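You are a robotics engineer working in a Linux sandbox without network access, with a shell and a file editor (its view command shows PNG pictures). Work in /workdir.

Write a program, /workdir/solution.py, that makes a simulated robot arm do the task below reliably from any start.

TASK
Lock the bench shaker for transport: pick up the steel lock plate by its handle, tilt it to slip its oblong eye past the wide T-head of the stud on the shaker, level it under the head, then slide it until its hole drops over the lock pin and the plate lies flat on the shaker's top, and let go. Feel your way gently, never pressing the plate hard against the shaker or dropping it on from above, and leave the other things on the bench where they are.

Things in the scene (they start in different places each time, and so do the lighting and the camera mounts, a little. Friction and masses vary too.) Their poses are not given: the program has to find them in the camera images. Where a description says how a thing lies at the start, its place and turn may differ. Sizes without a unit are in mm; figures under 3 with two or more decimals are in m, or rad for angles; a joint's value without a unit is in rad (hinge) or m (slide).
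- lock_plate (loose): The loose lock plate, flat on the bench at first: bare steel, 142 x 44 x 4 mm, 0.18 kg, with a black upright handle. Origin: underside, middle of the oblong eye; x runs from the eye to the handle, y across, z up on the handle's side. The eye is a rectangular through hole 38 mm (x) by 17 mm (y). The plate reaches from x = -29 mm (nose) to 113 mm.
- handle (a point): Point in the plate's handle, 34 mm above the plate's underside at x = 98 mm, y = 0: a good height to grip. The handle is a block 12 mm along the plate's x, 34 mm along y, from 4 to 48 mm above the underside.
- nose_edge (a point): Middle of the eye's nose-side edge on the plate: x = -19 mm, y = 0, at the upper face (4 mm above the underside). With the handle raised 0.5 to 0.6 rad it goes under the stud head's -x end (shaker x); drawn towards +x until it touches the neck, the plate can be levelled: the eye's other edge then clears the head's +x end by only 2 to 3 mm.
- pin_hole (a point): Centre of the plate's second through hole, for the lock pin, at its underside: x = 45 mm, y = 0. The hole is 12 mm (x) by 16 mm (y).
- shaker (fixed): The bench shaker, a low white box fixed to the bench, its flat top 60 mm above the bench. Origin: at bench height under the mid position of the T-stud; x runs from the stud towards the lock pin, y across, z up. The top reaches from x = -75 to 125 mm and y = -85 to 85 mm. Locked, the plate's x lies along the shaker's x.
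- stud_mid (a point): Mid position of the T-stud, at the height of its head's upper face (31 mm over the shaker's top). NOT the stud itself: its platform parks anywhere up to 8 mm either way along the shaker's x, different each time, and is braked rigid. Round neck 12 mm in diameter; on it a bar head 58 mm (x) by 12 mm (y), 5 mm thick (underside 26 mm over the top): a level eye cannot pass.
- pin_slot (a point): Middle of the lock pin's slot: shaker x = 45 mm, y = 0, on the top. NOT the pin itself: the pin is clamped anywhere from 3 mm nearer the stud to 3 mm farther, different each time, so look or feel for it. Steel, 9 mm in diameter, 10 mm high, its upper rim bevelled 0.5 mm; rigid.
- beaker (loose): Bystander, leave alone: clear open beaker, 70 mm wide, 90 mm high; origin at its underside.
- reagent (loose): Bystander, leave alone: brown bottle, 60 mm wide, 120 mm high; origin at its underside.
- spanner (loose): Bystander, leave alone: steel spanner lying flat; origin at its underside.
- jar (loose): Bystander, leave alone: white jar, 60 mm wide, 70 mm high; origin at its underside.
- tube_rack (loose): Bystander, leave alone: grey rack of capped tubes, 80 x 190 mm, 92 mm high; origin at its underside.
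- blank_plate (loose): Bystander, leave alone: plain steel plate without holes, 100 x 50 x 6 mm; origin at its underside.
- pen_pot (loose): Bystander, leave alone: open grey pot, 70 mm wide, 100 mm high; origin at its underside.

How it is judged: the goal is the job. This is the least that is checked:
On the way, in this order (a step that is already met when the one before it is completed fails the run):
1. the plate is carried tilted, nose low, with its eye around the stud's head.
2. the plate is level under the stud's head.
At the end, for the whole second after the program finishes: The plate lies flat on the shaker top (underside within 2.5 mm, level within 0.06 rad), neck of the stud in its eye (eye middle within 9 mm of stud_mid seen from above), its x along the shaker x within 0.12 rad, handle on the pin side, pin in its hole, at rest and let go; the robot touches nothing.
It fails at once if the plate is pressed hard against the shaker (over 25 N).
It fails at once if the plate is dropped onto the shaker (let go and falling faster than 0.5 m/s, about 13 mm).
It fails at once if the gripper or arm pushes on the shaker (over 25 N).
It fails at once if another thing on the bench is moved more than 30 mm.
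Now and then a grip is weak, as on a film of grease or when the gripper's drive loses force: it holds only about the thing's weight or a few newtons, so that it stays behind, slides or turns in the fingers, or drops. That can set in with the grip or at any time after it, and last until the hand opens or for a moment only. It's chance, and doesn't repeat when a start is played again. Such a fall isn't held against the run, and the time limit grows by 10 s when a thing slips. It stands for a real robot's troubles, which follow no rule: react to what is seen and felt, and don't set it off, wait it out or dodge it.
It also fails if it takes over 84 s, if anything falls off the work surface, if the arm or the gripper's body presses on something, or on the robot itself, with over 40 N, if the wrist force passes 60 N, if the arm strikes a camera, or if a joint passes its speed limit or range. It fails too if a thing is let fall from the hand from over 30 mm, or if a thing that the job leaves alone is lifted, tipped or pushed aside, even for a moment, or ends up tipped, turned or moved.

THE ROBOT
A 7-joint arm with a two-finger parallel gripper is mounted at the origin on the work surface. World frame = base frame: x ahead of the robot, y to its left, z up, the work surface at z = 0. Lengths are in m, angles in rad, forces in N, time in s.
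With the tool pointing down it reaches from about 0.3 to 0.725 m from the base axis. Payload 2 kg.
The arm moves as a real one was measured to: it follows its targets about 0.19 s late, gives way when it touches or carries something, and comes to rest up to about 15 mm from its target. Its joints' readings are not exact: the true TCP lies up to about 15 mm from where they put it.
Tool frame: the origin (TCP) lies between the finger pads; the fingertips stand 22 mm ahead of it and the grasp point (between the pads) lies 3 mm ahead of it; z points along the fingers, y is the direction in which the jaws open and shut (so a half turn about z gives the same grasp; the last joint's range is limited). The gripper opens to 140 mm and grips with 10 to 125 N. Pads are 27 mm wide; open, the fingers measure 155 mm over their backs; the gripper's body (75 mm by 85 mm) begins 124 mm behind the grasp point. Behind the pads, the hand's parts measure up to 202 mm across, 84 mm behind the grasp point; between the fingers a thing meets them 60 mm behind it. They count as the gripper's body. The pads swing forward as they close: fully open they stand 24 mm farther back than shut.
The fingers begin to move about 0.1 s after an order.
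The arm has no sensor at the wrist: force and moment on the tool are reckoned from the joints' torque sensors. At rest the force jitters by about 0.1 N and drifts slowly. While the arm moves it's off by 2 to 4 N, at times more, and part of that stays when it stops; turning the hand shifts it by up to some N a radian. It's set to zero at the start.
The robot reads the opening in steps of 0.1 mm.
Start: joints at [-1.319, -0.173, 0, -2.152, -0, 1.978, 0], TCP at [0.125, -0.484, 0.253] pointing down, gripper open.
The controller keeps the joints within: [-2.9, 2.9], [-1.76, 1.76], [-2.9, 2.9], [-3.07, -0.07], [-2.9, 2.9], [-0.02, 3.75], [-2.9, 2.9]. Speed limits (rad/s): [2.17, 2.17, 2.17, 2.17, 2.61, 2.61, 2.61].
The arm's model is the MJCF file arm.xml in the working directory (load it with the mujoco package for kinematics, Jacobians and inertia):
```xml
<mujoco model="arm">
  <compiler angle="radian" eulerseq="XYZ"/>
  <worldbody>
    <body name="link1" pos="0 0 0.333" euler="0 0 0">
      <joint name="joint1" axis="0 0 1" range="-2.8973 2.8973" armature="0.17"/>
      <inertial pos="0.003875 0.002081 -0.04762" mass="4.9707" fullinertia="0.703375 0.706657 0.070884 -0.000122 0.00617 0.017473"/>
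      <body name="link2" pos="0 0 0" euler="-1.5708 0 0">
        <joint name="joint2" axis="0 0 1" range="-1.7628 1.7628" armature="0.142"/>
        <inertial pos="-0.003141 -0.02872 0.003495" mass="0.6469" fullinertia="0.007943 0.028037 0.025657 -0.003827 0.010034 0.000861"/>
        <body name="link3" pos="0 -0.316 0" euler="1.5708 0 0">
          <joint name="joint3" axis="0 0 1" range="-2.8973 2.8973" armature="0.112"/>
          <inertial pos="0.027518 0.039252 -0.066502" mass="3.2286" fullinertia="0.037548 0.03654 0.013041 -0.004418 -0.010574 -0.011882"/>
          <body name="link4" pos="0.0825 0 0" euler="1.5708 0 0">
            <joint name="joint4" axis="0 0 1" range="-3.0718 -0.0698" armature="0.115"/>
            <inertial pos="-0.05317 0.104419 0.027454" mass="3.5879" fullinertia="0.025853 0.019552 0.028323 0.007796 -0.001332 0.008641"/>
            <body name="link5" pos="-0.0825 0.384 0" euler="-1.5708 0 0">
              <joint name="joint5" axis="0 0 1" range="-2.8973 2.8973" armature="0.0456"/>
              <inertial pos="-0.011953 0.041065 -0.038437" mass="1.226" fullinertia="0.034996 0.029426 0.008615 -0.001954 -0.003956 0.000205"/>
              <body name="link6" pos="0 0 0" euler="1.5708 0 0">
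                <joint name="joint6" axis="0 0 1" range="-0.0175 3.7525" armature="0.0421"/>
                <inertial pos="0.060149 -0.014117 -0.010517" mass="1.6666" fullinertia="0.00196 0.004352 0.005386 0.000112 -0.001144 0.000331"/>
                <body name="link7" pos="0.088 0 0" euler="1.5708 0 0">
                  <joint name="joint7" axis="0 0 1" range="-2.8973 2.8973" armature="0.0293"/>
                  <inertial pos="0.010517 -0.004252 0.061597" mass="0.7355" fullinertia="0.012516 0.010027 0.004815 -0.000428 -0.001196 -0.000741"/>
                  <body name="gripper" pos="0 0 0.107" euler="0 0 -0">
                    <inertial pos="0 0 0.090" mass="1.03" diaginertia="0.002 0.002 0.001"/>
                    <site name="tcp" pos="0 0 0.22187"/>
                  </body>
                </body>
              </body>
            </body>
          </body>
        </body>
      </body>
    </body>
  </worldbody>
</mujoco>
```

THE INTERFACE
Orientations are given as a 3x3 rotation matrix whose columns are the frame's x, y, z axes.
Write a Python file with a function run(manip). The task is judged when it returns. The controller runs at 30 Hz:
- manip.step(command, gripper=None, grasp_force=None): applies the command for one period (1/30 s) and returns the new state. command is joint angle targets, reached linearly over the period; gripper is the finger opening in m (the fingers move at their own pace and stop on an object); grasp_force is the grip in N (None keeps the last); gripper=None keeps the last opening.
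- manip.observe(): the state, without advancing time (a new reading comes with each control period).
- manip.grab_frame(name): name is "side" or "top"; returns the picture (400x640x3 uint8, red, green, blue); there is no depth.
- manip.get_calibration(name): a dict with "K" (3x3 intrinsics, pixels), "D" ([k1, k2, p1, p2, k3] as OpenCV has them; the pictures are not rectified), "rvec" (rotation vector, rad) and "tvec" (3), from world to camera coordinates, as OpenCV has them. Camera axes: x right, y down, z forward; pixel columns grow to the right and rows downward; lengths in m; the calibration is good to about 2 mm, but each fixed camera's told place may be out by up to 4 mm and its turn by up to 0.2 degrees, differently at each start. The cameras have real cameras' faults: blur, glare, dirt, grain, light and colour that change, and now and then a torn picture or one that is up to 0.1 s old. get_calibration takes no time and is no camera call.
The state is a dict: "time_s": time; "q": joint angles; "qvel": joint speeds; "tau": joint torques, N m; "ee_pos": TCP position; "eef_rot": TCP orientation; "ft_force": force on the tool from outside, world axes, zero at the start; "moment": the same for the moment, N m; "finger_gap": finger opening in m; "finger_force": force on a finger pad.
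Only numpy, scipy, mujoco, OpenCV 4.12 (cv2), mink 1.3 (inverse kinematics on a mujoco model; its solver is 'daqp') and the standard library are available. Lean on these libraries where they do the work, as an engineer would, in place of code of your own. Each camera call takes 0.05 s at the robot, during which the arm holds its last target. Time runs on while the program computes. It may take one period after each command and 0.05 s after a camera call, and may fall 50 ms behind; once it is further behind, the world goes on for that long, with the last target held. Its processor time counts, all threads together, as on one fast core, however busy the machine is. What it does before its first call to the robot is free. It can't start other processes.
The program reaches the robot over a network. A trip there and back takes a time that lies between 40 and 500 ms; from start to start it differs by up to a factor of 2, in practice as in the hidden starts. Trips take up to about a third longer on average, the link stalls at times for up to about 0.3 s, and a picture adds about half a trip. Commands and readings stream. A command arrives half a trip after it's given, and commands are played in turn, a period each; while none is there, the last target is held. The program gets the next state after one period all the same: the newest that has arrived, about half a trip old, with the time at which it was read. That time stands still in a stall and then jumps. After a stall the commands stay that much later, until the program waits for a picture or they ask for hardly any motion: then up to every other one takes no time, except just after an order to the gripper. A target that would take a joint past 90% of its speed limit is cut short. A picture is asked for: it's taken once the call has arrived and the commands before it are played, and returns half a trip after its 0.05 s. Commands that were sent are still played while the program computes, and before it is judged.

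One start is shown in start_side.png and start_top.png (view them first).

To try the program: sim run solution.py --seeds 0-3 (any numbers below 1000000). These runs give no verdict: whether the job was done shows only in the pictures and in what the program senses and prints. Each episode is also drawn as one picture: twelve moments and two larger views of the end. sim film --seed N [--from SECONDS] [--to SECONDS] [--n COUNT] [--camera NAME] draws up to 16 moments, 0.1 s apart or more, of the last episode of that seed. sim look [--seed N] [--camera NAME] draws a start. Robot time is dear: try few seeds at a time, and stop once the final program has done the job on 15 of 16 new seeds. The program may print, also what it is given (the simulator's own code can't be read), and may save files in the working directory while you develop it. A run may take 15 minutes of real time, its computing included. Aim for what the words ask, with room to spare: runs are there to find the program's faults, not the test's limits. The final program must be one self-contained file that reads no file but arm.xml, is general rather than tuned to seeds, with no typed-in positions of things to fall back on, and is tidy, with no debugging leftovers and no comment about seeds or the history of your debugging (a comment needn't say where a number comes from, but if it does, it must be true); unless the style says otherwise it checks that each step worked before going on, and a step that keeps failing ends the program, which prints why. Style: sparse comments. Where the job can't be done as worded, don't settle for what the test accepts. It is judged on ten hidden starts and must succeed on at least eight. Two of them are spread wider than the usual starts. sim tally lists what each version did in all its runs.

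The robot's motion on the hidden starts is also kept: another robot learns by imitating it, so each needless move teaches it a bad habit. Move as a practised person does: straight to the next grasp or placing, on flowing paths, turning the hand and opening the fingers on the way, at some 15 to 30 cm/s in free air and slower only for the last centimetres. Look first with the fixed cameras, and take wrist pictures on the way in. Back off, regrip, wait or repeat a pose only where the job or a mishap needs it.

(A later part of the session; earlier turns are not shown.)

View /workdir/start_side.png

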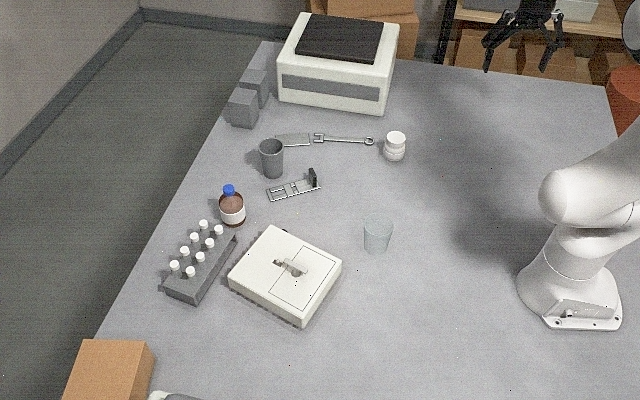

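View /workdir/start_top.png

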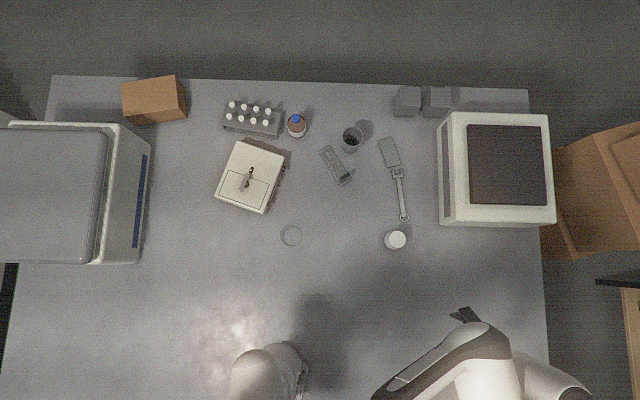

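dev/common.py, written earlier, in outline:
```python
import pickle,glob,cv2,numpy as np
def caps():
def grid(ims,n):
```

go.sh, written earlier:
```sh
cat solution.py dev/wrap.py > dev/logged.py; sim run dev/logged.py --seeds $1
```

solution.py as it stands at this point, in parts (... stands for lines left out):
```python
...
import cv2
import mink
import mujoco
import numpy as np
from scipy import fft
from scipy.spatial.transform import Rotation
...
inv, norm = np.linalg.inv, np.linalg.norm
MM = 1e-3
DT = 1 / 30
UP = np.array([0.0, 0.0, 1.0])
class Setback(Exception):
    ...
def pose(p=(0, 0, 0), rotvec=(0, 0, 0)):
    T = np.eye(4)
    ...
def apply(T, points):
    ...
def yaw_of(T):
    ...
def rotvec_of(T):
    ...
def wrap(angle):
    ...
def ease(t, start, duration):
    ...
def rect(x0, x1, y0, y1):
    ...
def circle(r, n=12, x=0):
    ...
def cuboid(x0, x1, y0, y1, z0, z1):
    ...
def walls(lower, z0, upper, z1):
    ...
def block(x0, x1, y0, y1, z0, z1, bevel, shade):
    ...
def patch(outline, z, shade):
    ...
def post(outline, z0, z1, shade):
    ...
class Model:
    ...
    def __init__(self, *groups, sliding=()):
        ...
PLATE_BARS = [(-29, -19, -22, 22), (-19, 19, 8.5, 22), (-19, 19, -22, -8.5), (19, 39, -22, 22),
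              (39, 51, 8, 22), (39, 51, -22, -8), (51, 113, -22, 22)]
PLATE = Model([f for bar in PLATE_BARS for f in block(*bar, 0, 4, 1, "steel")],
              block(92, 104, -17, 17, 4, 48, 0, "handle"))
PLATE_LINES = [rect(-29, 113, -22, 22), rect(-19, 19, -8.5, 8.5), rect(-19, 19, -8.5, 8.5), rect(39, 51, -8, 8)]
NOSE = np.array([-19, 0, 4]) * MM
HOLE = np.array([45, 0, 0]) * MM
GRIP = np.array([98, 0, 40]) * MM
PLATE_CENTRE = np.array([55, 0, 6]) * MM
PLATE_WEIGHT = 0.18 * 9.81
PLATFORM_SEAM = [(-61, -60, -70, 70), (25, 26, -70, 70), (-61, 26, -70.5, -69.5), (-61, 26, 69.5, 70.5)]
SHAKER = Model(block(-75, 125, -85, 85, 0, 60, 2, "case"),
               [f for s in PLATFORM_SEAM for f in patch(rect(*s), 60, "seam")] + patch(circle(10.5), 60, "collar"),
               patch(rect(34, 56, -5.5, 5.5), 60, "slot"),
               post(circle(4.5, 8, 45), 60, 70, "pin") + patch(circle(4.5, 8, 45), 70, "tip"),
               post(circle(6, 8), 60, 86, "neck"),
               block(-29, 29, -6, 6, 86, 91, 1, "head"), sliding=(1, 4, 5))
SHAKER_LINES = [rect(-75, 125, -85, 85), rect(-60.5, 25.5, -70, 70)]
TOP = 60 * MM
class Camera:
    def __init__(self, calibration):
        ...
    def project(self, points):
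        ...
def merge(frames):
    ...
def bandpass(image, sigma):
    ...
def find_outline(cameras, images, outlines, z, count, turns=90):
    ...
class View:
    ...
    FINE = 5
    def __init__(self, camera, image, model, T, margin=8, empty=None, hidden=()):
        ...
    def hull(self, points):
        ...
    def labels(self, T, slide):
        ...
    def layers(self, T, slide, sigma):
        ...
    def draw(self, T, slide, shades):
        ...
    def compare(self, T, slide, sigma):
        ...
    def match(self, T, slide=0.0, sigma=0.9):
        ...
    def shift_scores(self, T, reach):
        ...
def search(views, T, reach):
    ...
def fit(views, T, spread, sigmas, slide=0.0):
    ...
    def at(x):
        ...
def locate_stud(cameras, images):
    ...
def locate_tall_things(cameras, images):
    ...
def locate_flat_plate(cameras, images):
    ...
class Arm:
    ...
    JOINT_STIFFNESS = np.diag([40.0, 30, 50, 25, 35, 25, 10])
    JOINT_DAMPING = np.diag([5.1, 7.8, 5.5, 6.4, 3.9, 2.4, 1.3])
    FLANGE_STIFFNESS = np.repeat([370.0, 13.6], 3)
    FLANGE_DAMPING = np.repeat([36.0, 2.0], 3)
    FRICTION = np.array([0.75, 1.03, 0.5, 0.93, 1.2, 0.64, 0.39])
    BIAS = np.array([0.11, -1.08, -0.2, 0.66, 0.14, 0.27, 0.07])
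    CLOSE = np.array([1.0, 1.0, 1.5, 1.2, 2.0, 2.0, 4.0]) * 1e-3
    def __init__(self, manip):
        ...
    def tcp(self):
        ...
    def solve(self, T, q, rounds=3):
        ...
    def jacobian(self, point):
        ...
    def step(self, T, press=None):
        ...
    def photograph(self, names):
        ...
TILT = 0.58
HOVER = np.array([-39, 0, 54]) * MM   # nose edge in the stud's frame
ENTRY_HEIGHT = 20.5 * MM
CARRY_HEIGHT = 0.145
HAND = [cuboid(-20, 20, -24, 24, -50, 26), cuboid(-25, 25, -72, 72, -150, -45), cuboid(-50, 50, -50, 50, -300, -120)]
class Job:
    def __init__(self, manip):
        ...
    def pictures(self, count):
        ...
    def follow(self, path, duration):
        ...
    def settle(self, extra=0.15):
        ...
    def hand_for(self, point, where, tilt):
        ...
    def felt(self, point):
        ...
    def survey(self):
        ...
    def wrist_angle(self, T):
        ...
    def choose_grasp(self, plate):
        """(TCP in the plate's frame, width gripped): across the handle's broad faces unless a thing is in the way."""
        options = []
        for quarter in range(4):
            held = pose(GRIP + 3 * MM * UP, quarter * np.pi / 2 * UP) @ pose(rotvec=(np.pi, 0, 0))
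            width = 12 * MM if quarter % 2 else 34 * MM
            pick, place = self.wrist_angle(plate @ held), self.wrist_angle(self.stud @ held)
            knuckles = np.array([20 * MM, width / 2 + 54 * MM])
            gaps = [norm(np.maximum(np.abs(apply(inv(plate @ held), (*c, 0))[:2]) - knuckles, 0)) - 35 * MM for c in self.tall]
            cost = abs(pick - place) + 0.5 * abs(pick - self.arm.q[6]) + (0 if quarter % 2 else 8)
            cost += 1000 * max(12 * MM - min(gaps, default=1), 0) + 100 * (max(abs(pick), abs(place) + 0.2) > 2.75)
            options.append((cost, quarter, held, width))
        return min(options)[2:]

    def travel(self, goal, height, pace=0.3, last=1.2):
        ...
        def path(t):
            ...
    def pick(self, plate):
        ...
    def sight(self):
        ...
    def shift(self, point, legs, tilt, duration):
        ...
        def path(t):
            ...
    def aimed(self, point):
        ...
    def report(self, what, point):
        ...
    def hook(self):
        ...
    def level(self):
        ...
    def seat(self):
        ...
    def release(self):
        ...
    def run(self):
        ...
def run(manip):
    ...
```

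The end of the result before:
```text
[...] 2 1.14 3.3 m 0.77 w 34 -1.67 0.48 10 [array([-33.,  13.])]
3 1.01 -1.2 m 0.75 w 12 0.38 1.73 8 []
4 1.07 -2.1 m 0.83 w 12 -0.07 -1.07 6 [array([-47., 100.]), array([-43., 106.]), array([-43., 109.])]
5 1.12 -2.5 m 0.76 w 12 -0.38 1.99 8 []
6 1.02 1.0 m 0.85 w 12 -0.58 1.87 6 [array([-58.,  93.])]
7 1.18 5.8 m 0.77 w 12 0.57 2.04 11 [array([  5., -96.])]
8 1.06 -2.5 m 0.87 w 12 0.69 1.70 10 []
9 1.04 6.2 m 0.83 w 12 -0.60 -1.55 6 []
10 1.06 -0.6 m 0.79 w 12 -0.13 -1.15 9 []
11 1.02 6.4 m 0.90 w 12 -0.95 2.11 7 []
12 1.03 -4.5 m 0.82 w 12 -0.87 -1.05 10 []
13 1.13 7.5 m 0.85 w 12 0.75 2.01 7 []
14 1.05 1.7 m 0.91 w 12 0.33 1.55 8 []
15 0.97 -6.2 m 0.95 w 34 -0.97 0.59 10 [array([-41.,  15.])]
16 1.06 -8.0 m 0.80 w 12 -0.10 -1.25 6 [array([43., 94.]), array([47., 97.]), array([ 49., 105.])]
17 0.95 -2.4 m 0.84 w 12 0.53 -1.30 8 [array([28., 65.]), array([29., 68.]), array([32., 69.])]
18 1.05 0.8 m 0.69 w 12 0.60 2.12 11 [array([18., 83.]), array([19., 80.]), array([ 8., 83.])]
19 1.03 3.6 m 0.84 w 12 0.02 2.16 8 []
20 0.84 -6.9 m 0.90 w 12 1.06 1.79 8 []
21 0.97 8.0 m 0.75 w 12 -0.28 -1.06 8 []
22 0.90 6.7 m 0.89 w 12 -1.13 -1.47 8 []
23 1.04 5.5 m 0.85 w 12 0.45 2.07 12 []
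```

```bash
cd /workdir; python - <<'E'
s=open('solution.py').read()
s=s.replace("""        options = []
        for quarter""","""        options = []
        tall = [c for c in self.tall if np.any(np.abs(apply(inv(plate), (*c, 0))[:2] - (0.042, 0)) > (0.095, 0.045))]
        for quarter""").replace("for c in self.tall]\n            cost","for c in tall]\n            cost")
open('solution.py','w').write(s)
E
sh go.sh 3; sh go.sh 0
```

```text
seed 3: ran (22.47 s, 0.82 s of it while the program computed)
  peaks (forces smoothed over 0.04 s; joint_speed as a share of its limit): {'wrist_N': 4.02, 'joint_speed': 0.77}
  printed:
    stud [0.50462889 0.11213088 0.06      ] 0.03413444116031682 -0.0012179216704198282 plate 0.7465622432586568 [ 0.46185873 -0.26468526  0.        ] 0.8466705303684926 4.166
    grip 5.975 0.012 0.011445 14.189243763685226
    hover 8.8 aim [-39.   0.  54.] felt [-36.7   1.6  57.7] [ 0.002 -0.59  -0.007] F [-0.5 -1.  -1.9]
    sight 9.2083 [np.float64(0.28), np.float64(0.66)] [  2.5 -11.2  -1.7] [ 0.023 -0.045  0.013]
    low 10.5 aim [-39.   0.  40.] felt [-35.8   0.6  43.8] [ 0.    -0.587  0.001] F [-1.  -0.8 -0.5]
    sight 10.8667 [np.float64(0.39), np.float64(0.39)] [-14.5  -2.  -14.6] [ 0.001 -0.02  -0.014]
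    hooked 14.0 aim [-2.  -0.  30.5] felt [ 0.2  0.1 34.6] [-0.    -0.586  0.002] F [-0.5  0.1 -2.1]
    level 16.7 aim [70.7 -0.  74.9] felt [79.2 -1.2 78.7] [-0.    -0.032  0.001] F [-1.1 -1.8 -1.6]
    on pin 17.9 aim [48.5  0.   7. ] felt [50.4 -1.5  8.7] [-0.001 -0.004  0.   ] F [ 0.5  0.2 -0.5]
    dropped 18.3 aim [45.3  0.   8.7] felt [50.  -1.1  6.5] [-0.001 -0.006 -0.   ] F [ 1.3 -0.9 -0.3]
    down 19.3 aim [51.  0. -5.] felt [52.2 -0.3 -2.7] [-0.001 -0.004 -0.001] F [ 0.9 -1.1 -0.9]
    key 507298
seed 3 drawn, picture: /workdir/pics/film_27_3.png
1 run
seed 0: ran (25.42 s, 0.93 s of it while the program computed)
  peaks (forces smoothed over 0.04 s; joint_speed as a share of its limit): {'wrist_N': 7.36, 'joint_speed': 0.66}
  printed:
    stud [0.54845552 0.11618205 0.06      ] -0.38831519979583196 0.005773994388213305 plate 0.7798748104806557 [ 0.60988309 -0.12349397  0.        ] -0.7630550487920753 6.0
    grip 7.1167 0.034 0.03003 98.78525455947965
    hover 10.0 aim [-39.   0.  54.] felt [-38.6  -0.1  53.9] [-0.001 -0.583 -0.001] F [-4.2 -5.9 -6.6]
    sight 10.55 [np.float64(0.58), np.float64(0.95)] [  3.3 -13.6  -4. ] [0.002 0.014 0.094]
    low 11.9 aim [-39.  -0.  40.] felt [-39.3   0.4  39.3] [ 0.001 -0.58  -0.001] F [-4.6 -4.3 -6.9]
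    sight 12.4833 [np.float64(0.68), np.float64(0.88)] [-0.9  2.4  2.9] [ 0.024 -0.004  0.02 ]
    hooked 15.7 aim [-2.  -0.  30.5] felt [-6.  -0.4 23.6] [-0.001 -0.569 -0.002] F [-4.8 -4.5 -9.9]
    level 18.5 aim [-4.1 -0.  25. ] felt [-4.2 -4.3 25.3] [-0.006 -0.     0.003] F [-10.   -5.7  -4.8]
    on pin 19.7 aim [46.2 -0.   7. ] felt [49.1 -3.3  9. ] [-0.002 -0.005  0.003] F [-5.1 -4.9 -1.7]
    dropped 20.9 aim [36.4 -0.   8.4] felt [39.9 -3.6  6.2] [-0.003 -0.001  0.002] F [-5.4 -4.4 -3.1]
    down 22.0 aim [40.9 -0.  -5. ] felt [41.3 -3.2 -0.7] [-0.005  0.     0.002] F [-6.5 -5.4  0.5]
    key 521001
seed 0 drawn, picture: /workdir/pics/film_28_0.png
1 run
```

View /workdir/pics/film_28_0.png

```bash
cd /workdir; cat > dev/show.py <<'E'
from common import *
import sys; sys.path.insert(0,'.')
from solution import *
np.set_printoptions(precision=3,suppress=True,linewidth=160)
def load(k):
    k=int(k); k={v:a for a,v in SEED.items()}.get(k,k); return pickle.load(open('data/run_%d.pkl'%k,'rb'))
def setup(d):
    cams={c:Camera(d['cal'][c]) for c in d['cal']}; sc={c:merge([f['img'] for f in d['F'][:6] if f['name']==c]) for c in cams}
    S,sl=locate_stud(cams,sc); return cams,sc,S
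def tcp(s):
    T=np.eye(4);T[:3,:3]=s['eef_rot'];T[:3,3]=s['ee_pos'];return T
def crop(img,cam,S,Ts=(),z=4,r=(60,45)):
    c=cam.project(apply(S,[.03,0,.05])).astype(int)-r; im=cv2.resize(img[c[1]:c[1]+2*r[1],c[0]:c[0]+2*r[0],::-1],None,fx=z,fy=z,interpolation=cv2.INTER_CUBIC)
    for T,col in zip(Ts,[(0,0,255),(0,200,0)]):
        for o in PLATE_LINES: cv2.polylines(im,[(((cam.project(apply(T,np.array([(*p,4) for p in o])*MM))-c+.5)*z-.5)*16).astype('i4')],True,col,1,8,4)
    return im
def plots(d,t0=0):
    L=d['L']; A=lambda k:np.array([l[k] for l in L]); t=A('time_s'); S=d['stud']; n=len(L)
    def nose(T,l): 
        if l['held'] is None: return [np.nan]*6
        P=inv(S)@T@inv(l['held']); return np.r_[apply(P,NOSE)*1e3,rotvec_of(P)]
    a=np.array([nose(l['ref'],l) for l in L]); b=np.array([nose(tcp(l),l) for l in L]); k=t>t0
    lag=round(L[-1]['lag']); ii=np.maximum(np.arange(n)-lag+1,0)
    plot([('nose x,y,z ref/meas',t[k],np.c_[a[:,:3],b[:,:3]].clip(-50,60)[k]),('nose err',t[k],(b-a[ii])[k,:3].clip(-10,10)),('rot err',t[k],(b-a[ii])[k,3:].clip(-.03,.03)),('qerr',t[k],(A('qref')[ii]-A('q'))[k].clip(-.02,.02)),('F',t[k],(A('ft_force')@S[:3,:3])[k]),('M',t[k],(A('moment')@S[:3,:3])[k]),('gap/ff',t[k],np.c_[A('finger_gap')*1e3,A('finger_force')][k])],'/tmp/b.png')
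if __name__=='__main__':
    ims=[]
    for k in sys.argv[1:]:
        d=load(k); cams,sc,S=setup(d)
        for f in d['F'][6:]:
            nxt=d['L'][min(f['i'],len(d['L'])-1)]['held']
            ims.append(crop(f['img'],cams[f['name']],S,[tcp(f['s'])@inv(nxt)] if nxt is not None else []))
    cv2.imwrite('/tmp/a.png',grid(ims,4)); plots(d)
E
python dev/show.py 3 0
```

View /tmp/a.png

View /tmp/b.png

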